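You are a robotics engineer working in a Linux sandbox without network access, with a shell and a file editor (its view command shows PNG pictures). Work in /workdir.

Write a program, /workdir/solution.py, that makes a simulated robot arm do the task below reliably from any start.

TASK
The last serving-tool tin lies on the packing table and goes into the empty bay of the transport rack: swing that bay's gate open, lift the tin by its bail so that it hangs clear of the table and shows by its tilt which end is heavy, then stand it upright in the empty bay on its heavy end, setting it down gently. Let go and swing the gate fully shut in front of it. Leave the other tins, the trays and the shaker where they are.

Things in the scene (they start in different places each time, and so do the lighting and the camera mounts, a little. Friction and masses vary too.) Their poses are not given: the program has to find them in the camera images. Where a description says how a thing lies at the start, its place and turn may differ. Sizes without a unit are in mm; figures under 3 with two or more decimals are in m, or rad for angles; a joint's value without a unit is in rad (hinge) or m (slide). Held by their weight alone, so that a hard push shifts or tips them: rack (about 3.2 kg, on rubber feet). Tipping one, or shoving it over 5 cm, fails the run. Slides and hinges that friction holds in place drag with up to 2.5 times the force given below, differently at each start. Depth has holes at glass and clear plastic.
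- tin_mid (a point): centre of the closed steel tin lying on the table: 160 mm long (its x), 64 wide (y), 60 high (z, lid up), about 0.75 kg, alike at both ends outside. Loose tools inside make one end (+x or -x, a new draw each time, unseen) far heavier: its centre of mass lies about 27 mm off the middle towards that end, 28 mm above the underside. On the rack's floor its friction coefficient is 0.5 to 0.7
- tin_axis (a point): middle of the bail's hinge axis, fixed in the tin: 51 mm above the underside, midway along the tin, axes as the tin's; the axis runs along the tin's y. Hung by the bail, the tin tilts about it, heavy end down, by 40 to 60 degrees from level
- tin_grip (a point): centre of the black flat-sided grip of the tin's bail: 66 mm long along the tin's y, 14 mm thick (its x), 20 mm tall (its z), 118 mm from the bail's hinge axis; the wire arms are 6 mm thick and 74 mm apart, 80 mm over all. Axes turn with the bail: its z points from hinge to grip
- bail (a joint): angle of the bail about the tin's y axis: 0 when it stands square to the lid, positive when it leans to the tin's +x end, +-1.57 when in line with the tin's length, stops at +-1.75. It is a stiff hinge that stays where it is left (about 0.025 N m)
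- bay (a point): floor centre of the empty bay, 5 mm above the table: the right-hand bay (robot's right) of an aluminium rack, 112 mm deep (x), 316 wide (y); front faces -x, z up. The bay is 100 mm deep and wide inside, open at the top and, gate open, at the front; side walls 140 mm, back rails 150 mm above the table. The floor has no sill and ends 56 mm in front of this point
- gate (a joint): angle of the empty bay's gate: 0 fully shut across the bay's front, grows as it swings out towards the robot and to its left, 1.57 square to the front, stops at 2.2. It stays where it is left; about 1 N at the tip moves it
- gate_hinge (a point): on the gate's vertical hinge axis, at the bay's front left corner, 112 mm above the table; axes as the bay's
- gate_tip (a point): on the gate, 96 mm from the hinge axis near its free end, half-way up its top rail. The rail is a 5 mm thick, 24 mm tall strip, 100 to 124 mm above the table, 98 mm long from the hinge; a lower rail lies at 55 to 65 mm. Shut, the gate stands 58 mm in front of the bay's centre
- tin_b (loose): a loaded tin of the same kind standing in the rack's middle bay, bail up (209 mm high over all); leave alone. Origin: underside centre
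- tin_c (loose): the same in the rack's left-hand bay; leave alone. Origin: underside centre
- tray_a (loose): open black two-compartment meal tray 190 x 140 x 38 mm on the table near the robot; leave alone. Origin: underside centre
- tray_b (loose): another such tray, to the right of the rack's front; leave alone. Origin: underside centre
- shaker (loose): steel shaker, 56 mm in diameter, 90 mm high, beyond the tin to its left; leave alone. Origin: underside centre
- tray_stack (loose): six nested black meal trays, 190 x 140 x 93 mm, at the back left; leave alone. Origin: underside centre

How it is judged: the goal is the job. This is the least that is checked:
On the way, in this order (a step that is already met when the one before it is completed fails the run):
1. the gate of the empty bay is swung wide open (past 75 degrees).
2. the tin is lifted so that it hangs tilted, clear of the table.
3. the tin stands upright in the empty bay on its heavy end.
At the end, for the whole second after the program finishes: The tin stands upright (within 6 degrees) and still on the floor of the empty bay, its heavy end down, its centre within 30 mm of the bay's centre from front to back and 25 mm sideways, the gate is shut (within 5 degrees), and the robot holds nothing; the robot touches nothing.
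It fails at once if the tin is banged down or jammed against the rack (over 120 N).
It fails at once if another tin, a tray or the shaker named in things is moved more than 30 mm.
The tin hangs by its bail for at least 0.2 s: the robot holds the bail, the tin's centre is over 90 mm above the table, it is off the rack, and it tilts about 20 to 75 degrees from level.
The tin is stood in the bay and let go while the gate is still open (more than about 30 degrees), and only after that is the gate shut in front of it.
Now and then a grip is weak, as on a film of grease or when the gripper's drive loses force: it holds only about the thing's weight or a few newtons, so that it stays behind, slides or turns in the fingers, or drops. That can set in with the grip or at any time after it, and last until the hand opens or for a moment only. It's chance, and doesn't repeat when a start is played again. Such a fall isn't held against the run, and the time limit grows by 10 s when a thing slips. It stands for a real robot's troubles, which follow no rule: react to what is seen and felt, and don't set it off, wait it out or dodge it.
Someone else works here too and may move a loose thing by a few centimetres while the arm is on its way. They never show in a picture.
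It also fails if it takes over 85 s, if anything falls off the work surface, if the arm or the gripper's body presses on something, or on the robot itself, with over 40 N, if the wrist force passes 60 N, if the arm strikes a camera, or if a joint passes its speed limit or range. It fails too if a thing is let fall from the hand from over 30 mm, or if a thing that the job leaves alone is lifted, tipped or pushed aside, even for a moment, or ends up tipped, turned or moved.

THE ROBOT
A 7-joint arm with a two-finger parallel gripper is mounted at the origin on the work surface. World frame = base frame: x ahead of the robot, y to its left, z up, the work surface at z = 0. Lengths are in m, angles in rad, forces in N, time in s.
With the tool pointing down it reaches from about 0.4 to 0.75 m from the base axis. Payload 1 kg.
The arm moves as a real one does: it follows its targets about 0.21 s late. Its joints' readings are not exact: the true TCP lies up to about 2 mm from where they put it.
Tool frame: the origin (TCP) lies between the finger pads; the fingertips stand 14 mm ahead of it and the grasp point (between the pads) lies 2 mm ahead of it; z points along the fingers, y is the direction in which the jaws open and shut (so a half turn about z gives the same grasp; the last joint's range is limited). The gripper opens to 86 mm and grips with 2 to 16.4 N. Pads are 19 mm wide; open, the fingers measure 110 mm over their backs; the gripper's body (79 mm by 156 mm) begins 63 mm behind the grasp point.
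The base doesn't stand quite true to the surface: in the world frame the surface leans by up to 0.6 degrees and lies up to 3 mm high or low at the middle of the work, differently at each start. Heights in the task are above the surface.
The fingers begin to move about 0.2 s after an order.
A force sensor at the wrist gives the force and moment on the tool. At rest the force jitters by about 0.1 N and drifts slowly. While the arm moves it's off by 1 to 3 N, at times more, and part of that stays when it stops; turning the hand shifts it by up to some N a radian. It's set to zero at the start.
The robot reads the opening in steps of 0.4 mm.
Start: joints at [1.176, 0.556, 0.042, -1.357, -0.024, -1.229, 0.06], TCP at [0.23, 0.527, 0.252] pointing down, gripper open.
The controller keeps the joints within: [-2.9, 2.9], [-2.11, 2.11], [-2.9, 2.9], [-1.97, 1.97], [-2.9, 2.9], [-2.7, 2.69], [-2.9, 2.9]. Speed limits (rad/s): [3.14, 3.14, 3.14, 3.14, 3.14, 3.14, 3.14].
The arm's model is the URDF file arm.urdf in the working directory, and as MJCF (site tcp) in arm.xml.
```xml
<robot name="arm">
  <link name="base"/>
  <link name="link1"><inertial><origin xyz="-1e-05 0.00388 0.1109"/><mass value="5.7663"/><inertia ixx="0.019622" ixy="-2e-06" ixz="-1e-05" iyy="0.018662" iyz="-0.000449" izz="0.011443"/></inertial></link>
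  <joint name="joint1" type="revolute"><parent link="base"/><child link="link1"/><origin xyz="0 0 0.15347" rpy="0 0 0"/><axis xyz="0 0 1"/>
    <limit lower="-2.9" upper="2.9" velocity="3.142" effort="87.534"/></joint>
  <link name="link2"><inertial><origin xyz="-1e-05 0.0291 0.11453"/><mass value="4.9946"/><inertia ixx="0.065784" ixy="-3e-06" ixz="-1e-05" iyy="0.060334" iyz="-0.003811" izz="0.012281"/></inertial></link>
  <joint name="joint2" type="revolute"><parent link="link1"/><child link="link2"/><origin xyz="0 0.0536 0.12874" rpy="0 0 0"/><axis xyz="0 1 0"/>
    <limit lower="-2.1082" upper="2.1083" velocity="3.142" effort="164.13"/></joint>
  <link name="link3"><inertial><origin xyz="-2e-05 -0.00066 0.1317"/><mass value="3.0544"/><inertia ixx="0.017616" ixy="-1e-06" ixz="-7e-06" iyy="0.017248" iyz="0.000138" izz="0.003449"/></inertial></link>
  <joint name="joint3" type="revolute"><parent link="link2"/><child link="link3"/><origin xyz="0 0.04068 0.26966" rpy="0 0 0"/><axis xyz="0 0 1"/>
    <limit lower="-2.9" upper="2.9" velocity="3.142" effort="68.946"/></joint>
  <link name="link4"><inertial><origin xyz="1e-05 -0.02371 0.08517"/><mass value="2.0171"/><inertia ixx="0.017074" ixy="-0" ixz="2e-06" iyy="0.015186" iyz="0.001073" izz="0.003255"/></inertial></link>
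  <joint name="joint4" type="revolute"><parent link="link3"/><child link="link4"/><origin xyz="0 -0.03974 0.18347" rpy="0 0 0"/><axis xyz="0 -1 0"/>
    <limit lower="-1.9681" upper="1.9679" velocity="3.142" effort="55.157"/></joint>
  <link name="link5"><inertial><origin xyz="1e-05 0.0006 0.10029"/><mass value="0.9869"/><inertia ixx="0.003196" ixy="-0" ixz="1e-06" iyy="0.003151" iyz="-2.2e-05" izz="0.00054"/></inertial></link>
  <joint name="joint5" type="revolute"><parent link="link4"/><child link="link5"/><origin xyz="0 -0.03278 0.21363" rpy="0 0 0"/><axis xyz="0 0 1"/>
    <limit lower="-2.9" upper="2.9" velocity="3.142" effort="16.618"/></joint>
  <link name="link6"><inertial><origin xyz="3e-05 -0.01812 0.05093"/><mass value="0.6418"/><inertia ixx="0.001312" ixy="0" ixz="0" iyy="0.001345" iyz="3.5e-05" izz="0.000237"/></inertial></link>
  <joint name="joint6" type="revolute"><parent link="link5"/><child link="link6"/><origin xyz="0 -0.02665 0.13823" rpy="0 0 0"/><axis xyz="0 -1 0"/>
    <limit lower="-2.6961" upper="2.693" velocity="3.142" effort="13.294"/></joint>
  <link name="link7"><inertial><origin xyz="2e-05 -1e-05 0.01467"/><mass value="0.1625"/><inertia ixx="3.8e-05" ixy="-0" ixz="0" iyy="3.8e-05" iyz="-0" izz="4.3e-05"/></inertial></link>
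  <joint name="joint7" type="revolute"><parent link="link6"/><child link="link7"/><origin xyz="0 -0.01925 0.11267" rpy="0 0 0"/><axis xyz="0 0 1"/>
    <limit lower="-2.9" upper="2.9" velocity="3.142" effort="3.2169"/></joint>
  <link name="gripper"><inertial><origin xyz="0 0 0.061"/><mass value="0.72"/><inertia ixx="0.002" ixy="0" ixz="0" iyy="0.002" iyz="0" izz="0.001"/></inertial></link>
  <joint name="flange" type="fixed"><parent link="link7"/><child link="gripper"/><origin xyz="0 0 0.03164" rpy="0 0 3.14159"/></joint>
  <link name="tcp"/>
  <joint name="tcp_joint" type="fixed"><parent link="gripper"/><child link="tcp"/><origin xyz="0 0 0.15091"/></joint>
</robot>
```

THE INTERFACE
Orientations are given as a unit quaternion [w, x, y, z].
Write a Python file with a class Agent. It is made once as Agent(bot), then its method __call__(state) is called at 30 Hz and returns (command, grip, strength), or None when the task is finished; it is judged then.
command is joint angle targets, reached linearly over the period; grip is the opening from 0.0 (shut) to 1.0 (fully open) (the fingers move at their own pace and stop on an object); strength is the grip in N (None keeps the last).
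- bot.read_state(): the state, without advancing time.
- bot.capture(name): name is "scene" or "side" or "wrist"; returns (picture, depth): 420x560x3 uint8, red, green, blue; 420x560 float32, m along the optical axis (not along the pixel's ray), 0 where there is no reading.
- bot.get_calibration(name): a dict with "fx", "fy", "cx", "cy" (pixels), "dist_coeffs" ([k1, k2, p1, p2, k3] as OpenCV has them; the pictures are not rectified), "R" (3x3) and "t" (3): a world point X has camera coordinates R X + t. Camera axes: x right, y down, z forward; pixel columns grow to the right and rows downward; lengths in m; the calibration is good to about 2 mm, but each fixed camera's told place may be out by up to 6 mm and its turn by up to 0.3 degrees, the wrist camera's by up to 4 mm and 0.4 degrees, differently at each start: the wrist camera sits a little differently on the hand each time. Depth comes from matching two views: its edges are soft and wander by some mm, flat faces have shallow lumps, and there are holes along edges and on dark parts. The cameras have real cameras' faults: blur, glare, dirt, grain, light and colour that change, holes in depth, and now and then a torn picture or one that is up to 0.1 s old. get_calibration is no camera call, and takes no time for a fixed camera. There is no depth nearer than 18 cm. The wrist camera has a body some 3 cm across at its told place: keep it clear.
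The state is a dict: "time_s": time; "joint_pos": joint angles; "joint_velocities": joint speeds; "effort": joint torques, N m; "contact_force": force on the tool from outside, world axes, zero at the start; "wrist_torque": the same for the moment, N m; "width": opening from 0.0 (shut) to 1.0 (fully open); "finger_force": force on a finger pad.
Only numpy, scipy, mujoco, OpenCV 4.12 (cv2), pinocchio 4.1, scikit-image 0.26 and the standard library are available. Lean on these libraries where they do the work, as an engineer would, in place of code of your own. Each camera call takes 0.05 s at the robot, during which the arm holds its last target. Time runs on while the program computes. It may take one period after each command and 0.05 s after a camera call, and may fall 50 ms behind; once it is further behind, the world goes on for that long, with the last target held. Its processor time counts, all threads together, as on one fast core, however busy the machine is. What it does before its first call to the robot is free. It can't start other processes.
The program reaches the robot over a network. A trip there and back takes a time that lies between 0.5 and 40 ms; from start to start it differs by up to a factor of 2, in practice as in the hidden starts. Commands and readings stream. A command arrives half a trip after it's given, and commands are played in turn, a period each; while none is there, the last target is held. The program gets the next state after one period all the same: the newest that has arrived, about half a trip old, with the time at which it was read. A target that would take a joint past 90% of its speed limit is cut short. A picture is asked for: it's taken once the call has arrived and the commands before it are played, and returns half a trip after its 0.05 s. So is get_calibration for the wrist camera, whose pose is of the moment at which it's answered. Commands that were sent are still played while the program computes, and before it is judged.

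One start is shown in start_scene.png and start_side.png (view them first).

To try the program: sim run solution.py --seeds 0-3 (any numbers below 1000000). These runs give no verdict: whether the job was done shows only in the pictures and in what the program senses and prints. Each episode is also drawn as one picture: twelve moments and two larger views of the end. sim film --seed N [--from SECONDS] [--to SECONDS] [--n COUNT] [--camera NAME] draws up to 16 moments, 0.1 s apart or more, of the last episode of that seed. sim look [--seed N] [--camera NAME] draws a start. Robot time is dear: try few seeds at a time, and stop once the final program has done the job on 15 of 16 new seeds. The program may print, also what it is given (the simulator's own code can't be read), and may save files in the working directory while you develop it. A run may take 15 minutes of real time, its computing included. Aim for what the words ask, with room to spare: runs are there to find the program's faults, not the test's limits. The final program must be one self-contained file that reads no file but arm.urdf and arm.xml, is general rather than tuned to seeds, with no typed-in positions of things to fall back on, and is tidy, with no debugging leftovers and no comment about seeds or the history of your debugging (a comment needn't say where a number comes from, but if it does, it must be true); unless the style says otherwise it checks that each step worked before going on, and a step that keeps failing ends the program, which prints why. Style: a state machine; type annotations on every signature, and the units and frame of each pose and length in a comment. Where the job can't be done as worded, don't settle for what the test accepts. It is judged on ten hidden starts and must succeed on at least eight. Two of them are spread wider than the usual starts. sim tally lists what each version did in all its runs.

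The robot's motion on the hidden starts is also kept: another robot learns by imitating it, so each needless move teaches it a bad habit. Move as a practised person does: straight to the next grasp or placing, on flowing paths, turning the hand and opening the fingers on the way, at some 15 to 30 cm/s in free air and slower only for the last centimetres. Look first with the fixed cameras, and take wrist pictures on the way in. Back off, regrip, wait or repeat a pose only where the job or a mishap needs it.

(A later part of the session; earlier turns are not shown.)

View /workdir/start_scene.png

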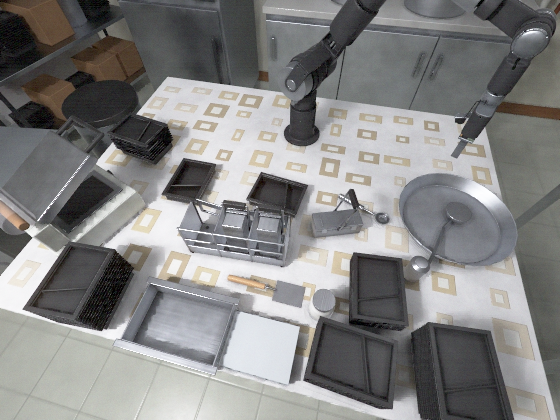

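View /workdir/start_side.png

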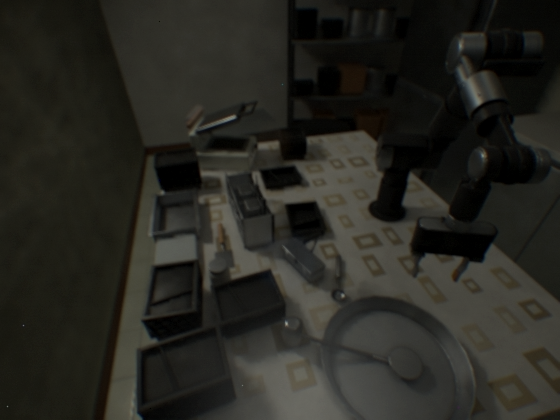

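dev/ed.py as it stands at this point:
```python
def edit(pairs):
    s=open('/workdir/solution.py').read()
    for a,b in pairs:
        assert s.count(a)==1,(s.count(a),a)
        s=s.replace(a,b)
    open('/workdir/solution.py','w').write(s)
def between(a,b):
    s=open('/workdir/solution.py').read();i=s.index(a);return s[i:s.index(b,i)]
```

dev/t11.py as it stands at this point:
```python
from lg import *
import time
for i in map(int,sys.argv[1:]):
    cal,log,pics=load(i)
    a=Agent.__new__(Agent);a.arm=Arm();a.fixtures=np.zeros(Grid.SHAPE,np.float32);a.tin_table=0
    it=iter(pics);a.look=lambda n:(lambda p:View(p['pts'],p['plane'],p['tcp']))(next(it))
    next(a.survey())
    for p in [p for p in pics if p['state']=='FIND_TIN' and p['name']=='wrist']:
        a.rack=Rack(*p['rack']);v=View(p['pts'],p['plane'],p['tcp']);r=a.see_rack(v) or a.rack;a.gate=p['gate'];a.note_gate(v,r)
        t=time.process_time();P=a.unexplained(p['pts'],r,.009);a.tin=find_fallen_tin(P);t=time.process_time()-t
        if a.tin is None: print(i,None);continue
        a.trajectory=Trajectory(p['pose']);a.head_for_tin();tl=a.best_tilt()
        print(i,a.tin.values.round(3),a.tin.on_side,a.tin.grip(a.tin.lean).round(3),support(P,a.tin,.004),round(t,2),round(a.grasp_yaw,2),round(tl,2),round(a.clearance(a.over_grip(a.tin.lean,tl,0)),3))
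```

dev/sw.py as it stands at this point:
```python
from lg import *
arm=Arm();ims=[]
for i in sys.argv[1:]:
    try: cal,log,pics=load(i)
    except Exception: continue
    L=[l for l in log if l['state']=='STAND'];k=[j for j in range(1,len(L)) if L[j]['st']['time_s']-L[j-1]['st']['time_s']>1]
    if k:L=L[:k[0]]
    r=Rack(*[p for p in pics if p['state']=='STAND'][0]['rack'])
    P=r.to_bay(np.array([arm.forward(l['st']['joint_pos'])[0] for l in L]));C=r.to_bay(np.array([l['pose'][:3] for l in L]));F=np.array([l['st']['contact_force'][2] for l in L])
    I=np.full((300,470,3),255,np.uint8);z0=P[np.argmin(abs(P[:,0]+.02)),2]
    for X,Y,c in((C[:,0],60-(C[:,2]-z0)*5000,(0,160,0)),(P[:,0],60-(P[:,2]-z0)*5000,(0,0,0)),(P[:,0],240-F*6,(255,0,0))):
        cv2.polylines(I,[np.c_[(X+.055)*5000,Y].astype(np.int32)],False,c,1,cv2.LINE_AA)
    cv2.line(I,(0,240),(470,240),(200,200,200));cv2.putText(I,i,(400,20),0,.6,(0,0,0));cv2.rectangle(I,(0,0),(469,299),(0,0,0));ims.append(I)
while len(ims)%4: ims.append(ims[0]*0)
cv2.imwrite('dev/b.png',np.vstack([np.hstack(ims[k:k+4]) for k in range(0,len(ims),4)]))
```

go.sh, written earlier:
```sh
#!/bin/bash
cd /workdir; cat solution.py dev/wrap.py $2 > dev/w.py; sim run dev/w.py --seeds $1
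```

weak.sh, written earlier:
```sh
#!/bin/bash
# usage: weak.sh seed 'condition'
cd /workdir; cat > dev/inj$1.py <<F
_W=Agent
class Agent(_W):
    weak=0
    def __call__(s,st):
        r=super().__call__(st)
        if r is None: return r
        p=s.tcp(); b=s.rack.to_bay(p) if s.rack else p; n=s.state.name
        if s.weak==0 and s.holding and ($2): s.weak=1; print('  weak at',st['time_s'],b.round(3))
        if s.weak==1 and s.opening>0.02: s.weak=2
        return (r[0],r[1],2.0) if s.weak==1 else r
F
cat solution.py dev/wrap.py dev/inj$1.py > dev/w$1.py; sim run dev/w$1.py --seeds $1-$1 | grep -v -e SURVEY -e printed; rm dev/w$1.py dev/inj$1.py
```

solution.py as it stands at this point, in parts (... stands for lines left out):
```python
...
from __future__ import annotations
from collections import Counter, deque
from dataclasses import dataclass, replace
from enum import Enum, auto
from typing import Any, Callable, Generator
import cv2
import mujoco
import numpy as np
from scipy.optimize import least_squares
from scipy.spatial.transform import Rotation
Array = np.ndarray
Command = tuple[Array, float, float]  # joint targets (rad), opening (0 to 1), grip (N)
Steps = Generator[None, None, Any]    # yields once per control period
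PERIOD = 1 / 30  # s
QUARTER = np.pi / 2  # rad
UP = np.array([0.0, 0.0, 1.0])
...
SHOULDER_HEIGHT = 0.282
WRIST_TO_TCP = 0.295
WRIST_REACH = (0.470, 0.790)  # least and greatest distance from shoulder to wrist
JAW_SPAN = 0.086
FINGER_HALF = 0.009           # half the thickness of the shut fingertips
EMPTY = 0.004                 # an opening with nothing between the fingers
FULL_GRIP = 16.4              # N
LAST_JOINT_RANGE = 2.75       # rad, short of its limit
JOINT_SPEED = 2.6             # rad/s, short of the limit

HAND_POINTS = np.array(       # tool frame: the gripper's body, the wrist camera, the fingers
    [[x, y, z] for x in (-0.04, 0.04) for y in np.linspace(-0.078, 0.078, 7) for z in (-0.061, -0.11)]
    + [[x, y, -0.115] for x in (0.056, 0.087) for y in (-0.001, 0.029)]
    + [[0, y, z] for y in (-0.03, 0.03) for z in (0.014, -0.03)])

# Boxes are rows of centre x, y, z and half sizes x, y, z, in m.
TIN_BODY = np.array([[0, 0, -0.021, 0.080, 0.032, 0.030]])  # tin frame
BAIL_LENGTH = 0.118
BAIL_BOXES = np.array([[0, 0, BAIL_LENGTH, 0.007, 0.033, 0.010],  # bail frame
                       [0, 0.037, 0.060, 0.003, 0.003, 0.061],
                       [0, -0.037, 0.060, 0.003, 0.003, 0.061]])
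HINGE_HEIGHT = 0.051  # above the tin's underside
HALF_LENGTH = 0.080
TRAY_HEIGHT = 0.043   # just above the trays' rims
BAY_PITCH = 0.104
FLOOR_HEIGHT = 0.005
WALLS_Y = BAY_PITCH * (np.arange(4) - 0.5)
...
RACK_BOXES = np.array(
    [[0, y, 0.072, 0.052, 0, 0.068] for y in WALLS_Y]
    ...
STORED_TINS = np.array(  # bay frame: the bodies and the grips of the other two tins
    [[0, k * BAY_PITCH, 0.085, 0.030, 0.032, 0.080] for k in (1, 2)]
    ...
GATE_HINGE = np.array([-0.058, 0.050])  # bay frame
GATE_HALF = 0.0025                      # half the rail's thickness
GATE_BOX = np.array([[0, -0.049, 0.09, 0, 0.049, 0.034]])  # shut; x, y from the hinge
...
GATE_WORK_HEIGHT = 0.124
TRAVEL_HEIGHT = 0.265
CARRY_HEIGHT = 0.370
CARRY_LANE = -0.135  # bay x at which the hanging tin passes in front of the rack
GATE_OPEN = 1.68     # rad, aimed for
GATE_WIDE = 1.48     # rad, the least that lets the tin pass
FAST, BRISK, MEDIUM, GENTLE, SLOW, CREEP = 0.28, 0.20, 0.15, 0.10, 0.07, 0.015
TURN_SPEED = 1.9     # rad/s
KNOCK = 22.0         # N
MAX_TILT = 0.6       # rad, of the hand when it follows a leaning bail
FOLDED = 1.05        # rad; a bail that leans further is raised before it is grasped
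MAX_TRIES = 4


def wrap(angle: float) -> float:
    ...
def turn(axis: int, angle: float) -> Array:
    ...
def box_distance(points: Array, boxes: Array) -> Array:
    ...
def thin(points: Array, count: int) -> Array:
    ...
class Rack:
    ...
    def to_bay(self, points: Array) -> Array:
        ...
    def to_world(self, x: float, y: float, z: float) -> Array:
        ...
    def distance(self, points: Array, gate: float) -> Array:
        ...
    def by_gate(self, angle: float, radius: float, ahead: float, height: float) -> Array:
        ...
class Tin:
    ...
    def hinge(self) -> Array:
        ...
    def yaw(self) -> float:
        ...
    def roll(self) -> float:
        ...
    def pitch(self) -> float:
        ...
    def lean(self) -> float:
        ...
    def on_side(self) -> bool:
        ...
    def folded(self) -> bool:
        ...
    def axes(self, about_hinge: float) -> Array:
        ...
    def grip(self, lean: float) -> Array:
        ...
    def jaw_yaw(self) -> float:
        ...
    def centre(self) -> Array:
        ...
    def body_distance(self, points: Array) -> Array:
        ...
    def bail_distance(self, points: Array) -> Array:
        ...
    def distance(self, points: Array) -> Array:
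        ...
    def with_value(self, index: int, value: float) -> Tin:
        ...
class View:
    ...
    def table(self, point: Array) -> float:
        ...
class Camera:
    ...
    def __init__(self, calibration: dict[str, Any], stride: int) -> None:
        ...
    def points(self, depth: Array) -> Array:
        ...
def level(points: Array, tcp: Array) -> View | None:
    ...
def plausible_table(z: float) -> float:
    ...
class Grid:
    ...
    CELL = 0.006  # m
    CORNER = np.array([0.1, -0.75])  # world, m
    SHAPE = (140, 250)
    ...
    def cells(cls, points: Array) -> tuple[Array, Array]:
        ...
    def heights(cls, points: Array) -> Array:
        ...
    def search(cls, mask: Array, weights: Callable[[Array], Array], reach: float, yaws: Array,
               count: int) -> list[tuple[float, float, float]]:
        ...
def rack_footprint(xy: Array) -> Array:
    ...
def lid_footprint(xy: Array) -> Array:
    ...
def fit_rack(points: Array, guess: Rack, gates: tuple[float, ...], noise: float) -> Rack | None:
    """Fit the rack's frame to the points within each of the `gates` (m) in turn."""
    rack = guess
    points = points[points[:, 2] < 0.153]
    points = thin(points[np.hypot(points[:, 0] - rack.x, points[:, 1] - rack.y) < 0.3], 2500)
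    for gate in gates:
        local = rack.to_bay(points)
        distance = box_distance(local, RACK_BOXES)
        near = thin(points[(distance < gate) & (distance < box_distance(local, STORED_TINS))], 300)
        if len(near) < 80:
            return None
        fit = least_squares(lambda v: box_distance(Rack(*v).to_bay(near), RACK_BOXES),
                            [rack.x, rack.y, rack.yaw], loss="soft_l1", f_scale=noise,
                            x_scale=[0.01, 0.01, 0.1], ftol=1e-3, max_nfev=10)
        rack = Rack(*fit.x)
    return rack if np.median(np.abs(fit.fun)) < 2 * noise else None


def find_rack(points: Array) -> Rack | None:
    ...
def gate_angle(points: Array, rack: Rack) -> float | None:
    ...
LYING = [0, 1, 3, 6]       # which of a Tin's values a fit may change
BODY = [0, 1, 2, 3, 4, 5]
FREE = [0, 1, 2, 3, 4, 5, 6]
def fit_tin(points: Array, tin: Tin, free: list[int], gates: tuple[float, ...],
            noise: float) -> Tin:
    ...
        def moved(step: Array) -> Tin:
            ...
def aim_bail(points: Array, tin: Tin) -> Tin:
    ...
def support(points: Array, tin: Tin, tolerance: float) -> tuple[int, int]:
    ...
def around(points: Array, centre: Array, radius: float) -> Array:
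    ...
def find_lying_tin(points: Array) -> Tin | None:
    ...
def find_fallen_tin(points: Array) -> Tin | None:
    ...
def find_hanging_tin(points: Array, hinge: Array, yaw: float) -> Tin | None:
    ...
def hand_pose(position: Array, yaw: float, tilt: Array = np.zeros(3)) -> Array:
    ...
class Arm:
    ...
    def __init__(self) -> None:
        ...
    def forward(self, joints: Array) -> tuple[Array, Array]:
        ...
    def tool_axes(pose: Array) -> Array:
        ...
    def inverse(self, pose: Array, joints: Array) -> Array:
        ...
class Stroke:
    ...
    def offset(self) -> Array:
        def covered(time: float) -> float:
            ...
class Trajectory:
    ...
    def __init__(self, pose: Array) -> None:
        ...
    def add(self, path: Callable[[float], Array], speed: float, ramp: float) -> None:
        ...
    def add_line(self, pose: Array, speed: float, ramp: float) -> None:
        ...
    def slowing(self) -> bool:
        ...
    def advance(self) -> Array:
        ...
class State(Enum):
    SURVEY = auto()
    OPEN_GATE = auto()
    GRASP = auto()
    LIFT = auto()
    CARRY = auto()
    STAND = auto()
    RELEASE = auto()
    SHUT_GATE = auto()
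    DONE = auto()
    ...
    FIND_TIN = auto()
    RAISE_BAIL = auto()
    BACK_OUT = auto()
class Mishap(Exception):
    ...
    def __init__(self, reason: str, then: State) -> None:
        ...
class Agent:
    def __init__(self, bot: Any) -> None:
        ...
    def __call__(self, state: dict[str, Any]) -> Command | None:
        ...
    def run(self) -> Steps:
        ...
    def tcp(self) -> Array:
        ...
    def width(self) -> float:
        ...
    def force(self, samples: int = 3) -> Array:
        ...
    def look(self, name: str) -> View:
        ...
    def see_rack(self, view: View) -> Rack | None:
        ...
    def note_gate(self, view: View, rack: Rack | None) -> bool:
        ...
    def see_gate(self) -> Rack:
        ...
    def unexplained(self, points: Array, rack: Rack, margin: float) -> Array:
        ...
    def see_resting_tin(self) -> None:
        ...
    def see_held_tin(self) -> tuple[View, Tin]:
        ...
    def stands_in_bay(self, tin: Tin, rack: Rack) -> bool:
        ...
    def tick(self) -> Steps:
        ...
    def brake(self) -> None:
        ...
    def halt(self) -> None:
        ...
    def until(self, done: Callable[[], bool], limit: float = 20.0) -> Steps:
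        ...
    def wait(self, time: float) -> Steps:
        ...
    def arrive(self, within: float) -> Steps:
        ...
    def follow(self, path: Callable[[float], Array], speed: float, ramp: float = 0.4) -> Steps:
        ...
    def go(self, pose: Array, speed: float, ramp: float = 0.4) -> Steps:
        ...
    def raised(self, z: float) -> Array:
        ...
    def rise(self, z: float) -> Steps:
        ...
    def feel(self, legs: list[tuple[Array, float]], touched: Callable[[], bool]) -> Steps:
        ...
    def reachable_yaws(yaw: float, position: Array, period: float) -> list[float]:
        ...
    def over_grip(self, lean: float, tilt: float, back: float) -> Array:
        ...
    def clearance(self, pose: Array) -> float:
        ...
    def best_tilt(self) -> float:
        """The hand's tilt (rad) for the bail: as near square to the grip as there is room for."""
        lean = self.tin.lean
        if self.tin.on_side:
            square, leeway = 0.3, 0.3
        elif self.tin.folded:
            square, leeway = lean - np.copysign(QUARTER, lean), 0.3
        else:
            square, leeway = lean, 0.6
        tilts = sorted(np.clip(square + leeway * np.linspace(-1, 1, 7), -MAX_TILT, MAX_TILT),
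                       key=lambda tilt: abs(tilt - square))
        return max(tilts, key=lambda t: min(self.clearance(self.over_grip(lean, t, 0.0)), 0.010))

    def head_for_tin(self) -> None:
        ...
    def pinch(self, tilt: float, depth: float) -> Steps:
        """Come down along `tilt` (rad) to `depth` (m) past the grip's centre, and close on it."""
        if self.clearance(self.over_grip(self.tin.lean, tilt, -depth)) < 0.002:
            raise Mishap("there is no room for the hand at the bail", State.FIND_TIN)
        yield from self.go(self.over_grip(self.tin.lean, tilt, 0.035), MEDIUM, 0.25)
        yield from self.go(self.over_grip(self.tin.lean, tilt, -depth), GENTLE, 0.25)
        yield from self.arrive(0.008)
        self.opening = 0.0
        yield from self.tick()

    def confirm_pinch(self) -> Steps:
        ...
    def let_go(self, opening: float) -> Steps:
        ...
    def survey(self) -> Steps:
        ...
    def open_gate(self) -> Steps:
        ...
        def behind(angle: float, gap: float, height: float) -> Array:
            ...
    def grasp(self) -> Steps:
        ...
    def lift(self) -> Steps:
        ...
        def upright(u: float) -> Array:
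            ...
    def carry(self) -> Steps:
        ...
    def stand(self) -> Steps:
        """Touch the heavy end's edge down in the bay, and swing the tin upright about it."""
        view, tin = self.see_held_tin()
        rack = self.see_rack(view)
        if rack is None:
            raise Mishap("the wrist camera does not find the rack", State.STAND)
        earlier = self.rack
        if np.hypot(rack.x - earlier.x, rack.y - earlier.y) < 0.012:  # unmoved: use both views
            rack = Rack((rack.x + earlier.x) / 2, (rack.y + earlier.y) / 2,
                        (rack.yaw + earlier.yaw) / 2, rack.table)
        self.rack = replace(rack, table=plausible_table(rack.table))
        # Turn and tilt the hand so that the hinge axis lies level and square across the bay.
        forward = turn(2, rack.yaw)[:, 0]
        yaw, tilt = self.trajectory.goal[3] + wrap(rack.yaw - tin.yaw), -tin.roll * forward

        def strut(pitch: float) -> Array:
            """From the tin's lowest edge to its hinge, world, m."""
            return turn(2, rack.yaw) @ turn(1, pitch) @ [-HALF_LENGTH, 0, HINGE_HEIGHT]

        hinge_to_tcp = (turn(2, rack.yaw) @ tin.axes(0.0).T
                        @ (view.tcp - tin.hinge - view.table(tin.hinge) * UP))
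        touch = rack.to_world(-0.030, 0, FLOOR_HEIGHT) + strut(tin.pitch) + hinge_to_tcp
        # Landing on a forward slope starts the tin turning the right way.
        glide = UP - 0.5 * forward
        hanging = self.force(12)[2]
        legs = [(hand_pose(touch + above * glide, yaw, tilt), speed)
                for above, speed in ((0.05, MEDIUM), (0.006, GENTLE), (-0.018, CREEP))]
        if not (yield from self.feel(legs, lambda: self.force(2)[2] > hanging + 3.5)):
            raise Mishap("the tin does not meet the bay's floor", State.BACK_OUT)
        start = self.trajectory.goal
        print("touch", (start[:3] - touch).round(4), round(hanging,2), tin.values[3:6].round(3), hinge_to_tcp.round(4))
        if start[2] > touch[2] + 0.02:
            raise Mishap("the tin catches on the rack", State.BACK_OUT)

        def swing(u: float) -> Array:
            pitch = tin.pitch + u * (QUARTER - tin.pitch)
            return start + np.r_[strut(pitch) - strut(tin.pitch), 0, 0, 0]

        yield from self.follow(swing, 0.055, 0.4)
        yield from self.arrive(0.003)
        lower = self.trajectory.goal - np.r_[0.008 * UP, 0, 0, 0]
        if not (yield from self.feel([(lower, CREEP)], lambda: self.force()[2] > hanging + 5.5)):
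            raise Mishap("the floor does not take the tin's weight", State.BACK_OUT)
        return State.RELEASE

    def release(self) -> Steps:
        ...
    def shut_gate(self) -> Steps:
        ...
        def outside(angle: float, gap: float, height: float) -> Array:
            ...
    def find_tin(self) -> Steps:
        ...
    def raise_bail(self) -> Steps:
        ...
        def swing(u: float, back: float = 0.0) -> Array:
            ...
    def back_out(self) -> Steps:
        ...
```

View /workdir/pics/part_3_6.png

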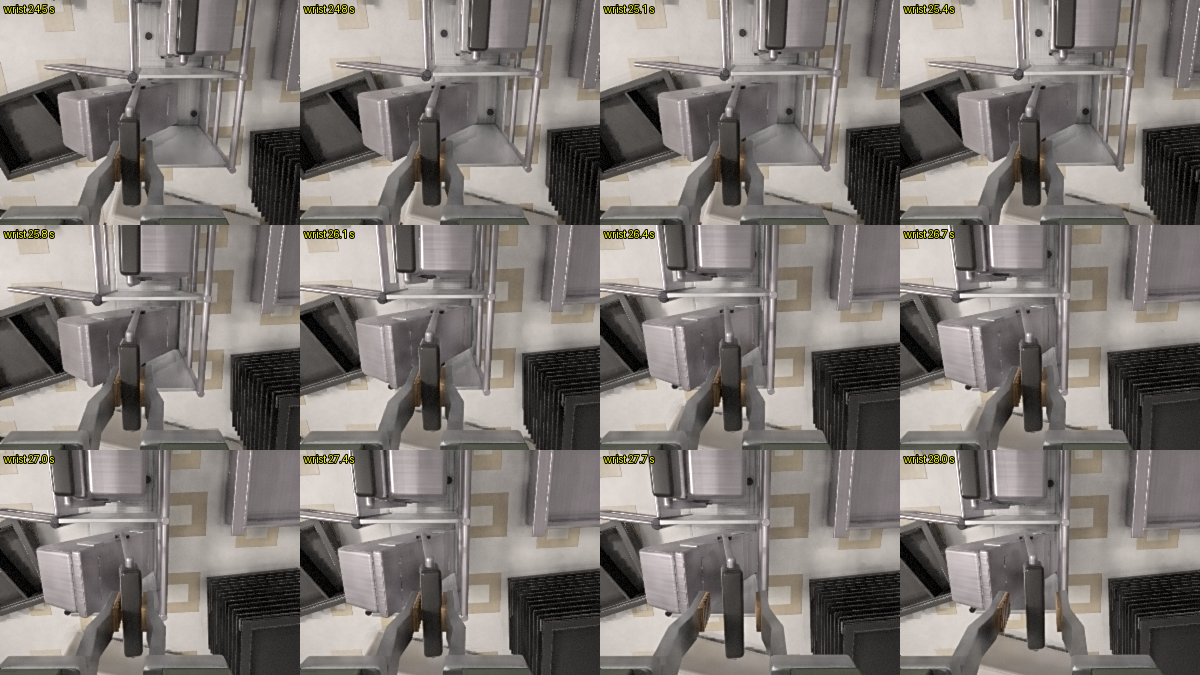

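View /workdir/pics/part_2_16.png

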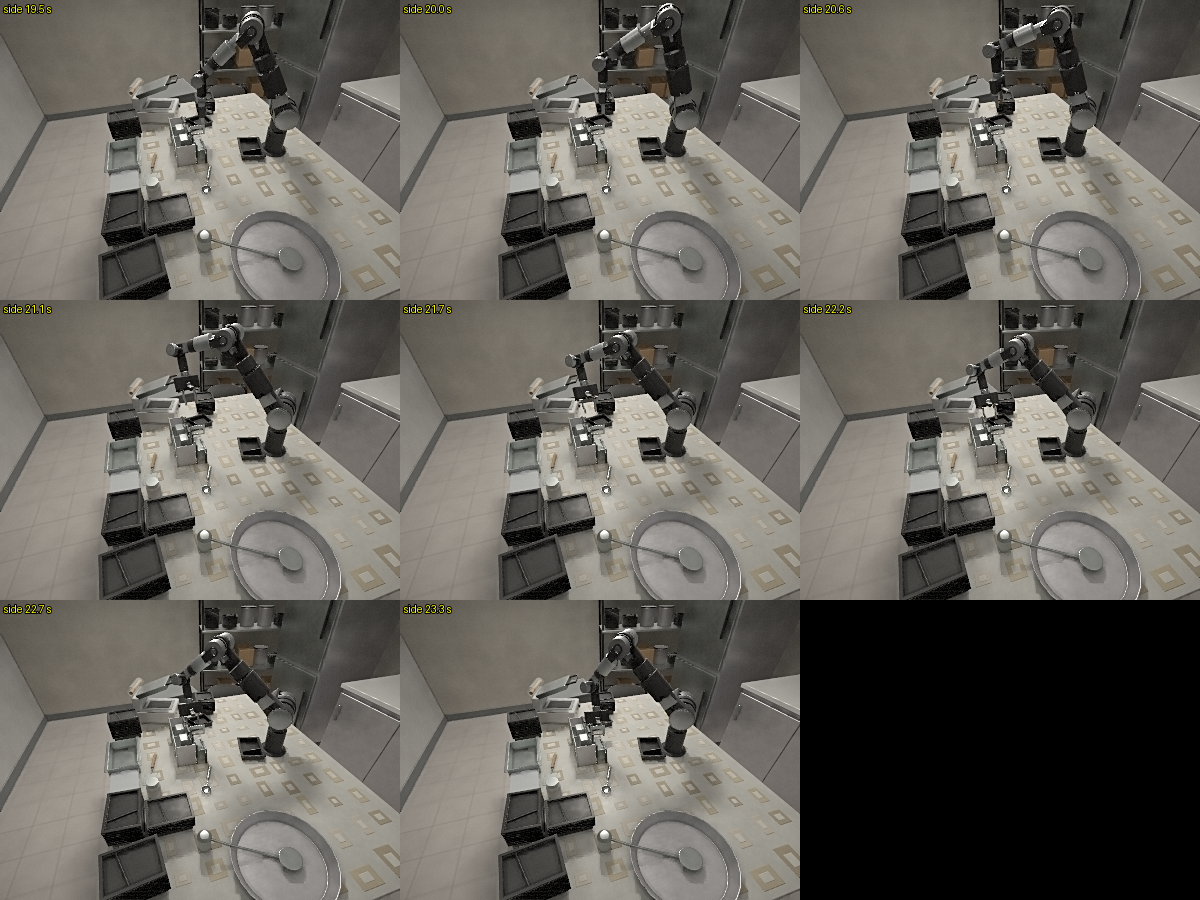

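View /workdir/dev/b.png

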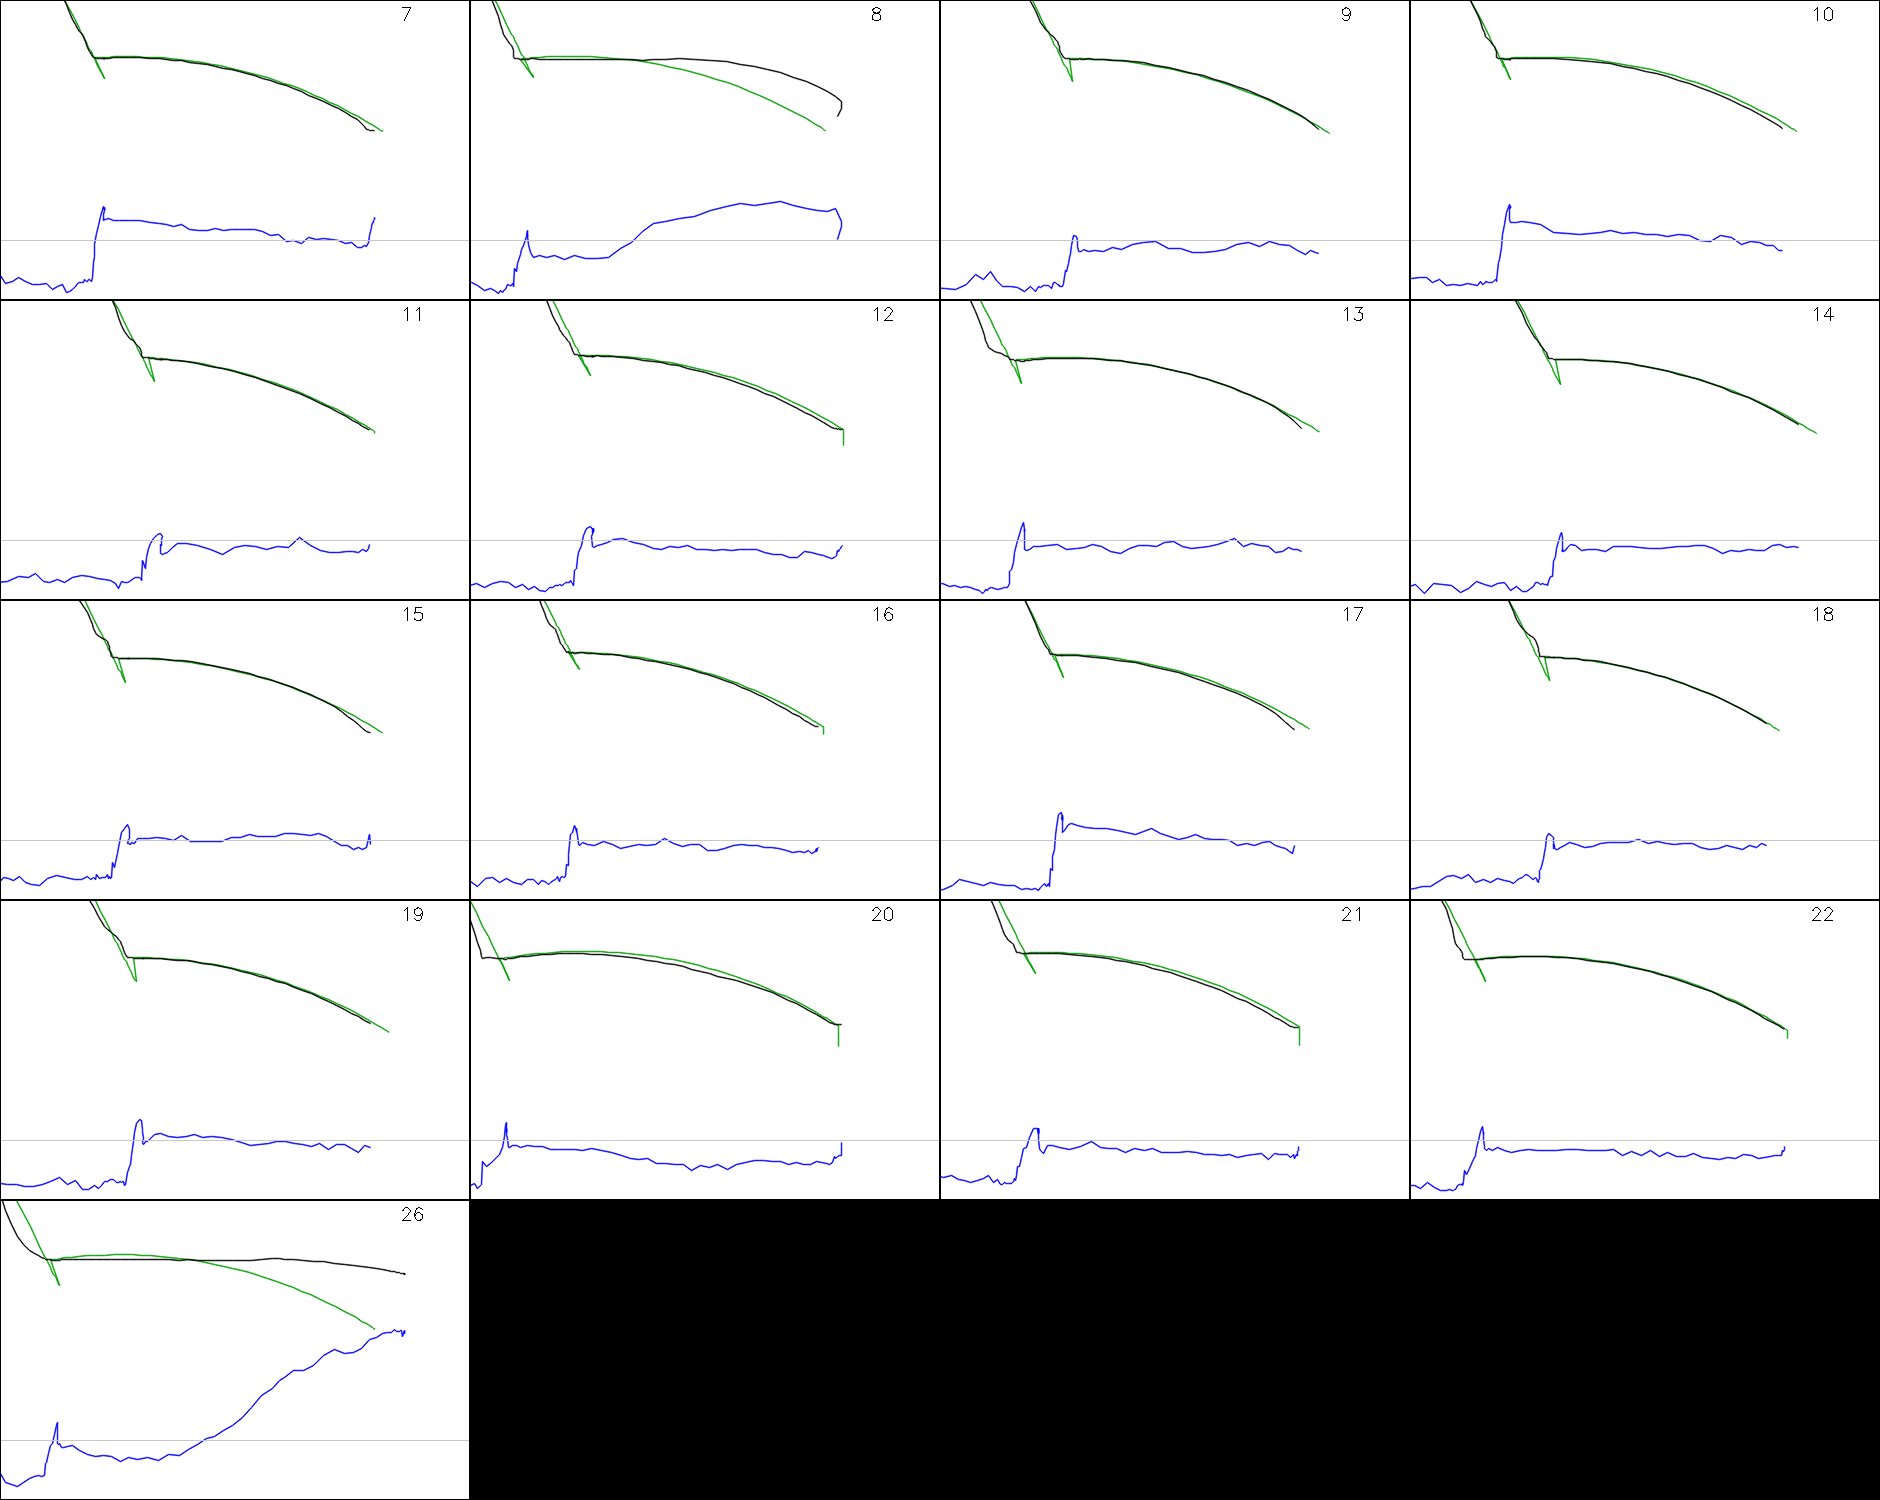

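```bash
cd /workdir/dev; python - <<'E'
from ed import *
edit([
('''            return start + np.r_[strut(pitch) - strut(tin.pitch), 0, 0, 0]
''','''            press = PRELOAD * (1 - u ** 3) * UP
            return start + np.r_[strut(pitch) - strut(tin.pitch) - press, 0, 0, 0]
'''),
('''        yield from self.follow(swing, 0.055, 0.4)
        yield from self.arrive(0.003)
''','''        self.trajectory = Trajectory(swing(0.0))
        yield from self.follow(swing, 0.055, 0.4)
        yield from self.arrive(0.003)
        if self.tcp()[2] > self.trajectory.goal[2] + 0.004:
            raise Mishap("the tin skidded and did not come upright", State.BACK_OUT)
'''),
("KNOCK = 22.0 ","PRELOAD = 0.0022     # m of give in the arm, which presses the tin's edge down so that it grips\nKNOCK = 22.0 "),
('''        near = thin(points[(distance < gate) & (distance < box_distance(local, STORED_TINS))], 300)
''','''        low_in_front = (local[:, 0] < -0.05) & (local[:, 2] < 0.095)  # perhaps a fallen tin
        near = thin(points[(distance < gate) & (distance < box_distance(local, STORED_TINS))
                           & ~low_in_front], 300)
'''),
(between("HAND_POINTS = ","\n# Boxes are rows"),'''HAND_POINTS = np.array(       # tool frame: the gripper's body, the wrist camera, the fingers
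    [[x, y, z] for x in np.linspace(-0.040, 0.040, 5) for y in np.linspace(-0.078, 0.078, 11)
     for z in np.linspace(-0.061, -0.136, 6) if z > -0.07 or abs(x) > 0.03 or abs(y) > 0.07]
    + [[x, y, z] for x in (0.056, 0.087) for y in (-0.001, 0.029) for z in (-0.115, -0.145)]
    + [[0, y, z] for y in (-0.03, 0.03) for z in (0.014, -0.01, -0.035)])
'''),
('''        if self.clearance(self.over_grip(self.tin.lean, tilt, -depth)) < 0.002:''','''        if min(self.clearance(self.over_grip(self.tin.lean, tilt, back))
               for back in (0.035, 0.015, -depth)) < 0.006:'''),
('''        return max(tilts, key=lambda t: min(self.clearance(self.over_grip(lean, t, 0.0)), 0.010))
''','''        rooms = {}
        for tilt in tilts:
            rooms[tilt] = self.clearance(self.over_grip(lean, tilt, 0.0))
            if rooms[tilt] > 0.012:
                break
        return max(rooms, key=rooms.get)
'''),
])
E
cd ..; OMP_NUM_THREADS=1 python dev/t11.py 18 19 20 23 24 26; dev/weak.sh 6 "n=='CARRY' and b[1]<0.5"; dev/go.sh 1-1 | grep -e touch -e stood -e seed -e peaks -e ' run '; python dev/sw.py 8 26 27 28
```

View /workdir/dev/b.png

```text
18 [0.418 0.217 0.051 2.552 0.005 0.002 0.008] False [0.417 0.218 0.169] (2278, 397) 0.06 -2.16 0.01 0.154
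19 [ 0.464  0.195  0.051  2.101 -0.001  0.001  1.217] False [0.408 0.29  0.092] (1330, 272) 0.07 0.53 -0.35 0.068
20 [0.475 0.013 0.083 4.479 0.012 1.598 0.62 ] False [ 0.458 -0.054  0.18 ] (746, 279) 0.09 -0.23 0.6 0.041
23 [ 0.43  -0.016  0.076  2.979 -0.003 -0.38   0.659] False [ 0.359 -0.005  0.17 ] (1283, 428) 0.24 -1.73 0.6 0.081
24 [ 0.419 -0.122  0.039  0.354 -1.477 -1.203  0.398] True [ 0.424 -0.004  0.05 ] (834, 151) 0.26 1.53 0.6 0.003
24 [ 0.417 -0.113  0.04   0.351 -1.481 -1.187  0.429] True [0.426 0.004 0.05 ] (793, 163) 0.23 -1.65 0.6 0.009
24 [ 0.416 -0.118  0.039  0.346 -1.485 -1.188  0.413] True [ 0.424 -0.001  0.048] (603, 137) 0.22 1.51 0.6 0.005
24 [ 0.412 -0.125  0.04   1.511 -1.401 -0.014  1.563] True [ 0.418 -0.007  0.04 ] (690, 136) 0.08 1.52 0.4 0.002
26 [0.461 0.091 0.081 4.609 0.002 1.55  0.504] False [0.455 0.034 0.184] (825, 267) 0.09 -0.1 0.5 0.096
26 [ 0.635 -0.32   0.098 -0.035 -0.002  1.117  0.166] False [ 0.654 -0.32   0.214] (1417, 345) 0.07 1.54 0.17 0.047
seed 6: ran (34.43 s, 0.22 s of it while the program computed)
  peaks (forces smoothed over 0.04 s; joint_speed as a share of its limit): {'wrist_N': 9.24, 'joint_speed': 0.57}
    run 27
      [0.3] OPEN_GATE gate 0.409 [ 0.6332 -0.3135 -0.0258  0.    ] [0.481 0.277 0.051 1.209 0.    0.    0.155]
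      [7.0] GRASP gate 1.660 [ 0.625  -0.3148 -0.0436  0.0029] [0.481 0.277 0.051 1.209 0.    0.    0.155]
      [11.3] LIFT gate 1.660 [ 0.625  -0.3148 -0.0436  0.0029] [ 0.475  0.273  0.051  1.202 -0.     0.     0.165]
      [12.8] CARRY gate 1.660 [ 0.625  -0.3148 -0.0436  0.0029] [ 0.475  0.273  0.051  1.202 -0.     0.     0.165]
      weak at 13.7083 [-0.166  0.495  0.36 ]
    13.9 s, CARRY: the bail slipped out of the fingers
      [13.9] FIND_TIN gate 1.660 [ 0.625  -0.3148 -0.0436  0.0029] [ 0.475  0.273  0.051  1.202 -0.     0.     0.165]
    found [0.479 0.095 0.079 5.091 0.004 1.584 0.587]
      [14.6] GRASP gate 1.660 [ 0.625  -0.3148 -0.0436  0.0029] [0.479 0.095 0.079 5.091 0.004 1.584 0.587]
      [17.4] LIFT gate 1.660 [ 0.625  -0.3148 -0.0436  0.0029] [0.48  0.094 0.079 5.047 0.006 1.603 0.707]
      [20.0] CARRY gate 1.660 [ 0.625  -0.3148 -0.0436  0.0029] [0.48  0.094 0.079 5.047 0.006 1.603 0.707]
      [22.8] STAND gate 1.660 [ 0.6245 -0.3153 -0.0394  0.0035] [0.48  0.094 0.079 5.047 0.006 1.603 0.707]
    touch [ 0.001  -0.0004 -0.0003] -6.32 [ 6.237 -0.012  0.871] [-0.0011 -0.0013  0.1135]
      [26.5] RELEASE gate 1.660 [ 0.6245 -0.3153 -0.0394  0.0035] [0.48  0.094 0.079 5.047 0.006 1.603 0.707]
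    stood [ 0.7 -0.  89.8] [-0.002  -0.0011  0.0845] (1044, 12) 1056
      [27.4] SHUT_GATE gate 1.668 [ 0.6245 -0.3153 -0.0394  0.0035] [0.48  0.094 0.079 5.047 0.006 1.603 0.707]
    stop True [-0.0704 -0.0346  0.1271]
    gate -0.6347457515043353
    The tin stands on its heavy end in the bay, and the gate is shut.
      [32.9] DONE gate -0.011 [ 0.6245 -0.3153 -0.0394  0.0035] [0.48  0.094 0.079 5.047 0.006 1.603 0.707]
seed 6 drawn, picture: /workdir/pics/film_28_6.png
1 run
seed 1: ran (25.75 s, 0.23 s of it while the program computed)
  peaks (forces smoothed over 0.04 s; joint_speed as a share of its limit): {'wrist_N': 8.51, 'joint_speed': 0.51}
    run 28
    touch [-0.0009 -0.      0.0001] -6.75 [0.138 0.004 0.902] [-0.0044  0.      0.1157]
    stood [ 6.2 -0.4 90.4] [-0.0044  0.0023  0.0841] (1277, 53) 1335
seed 1 drawn, picture: /workdir/pics/film_29_1.png
```

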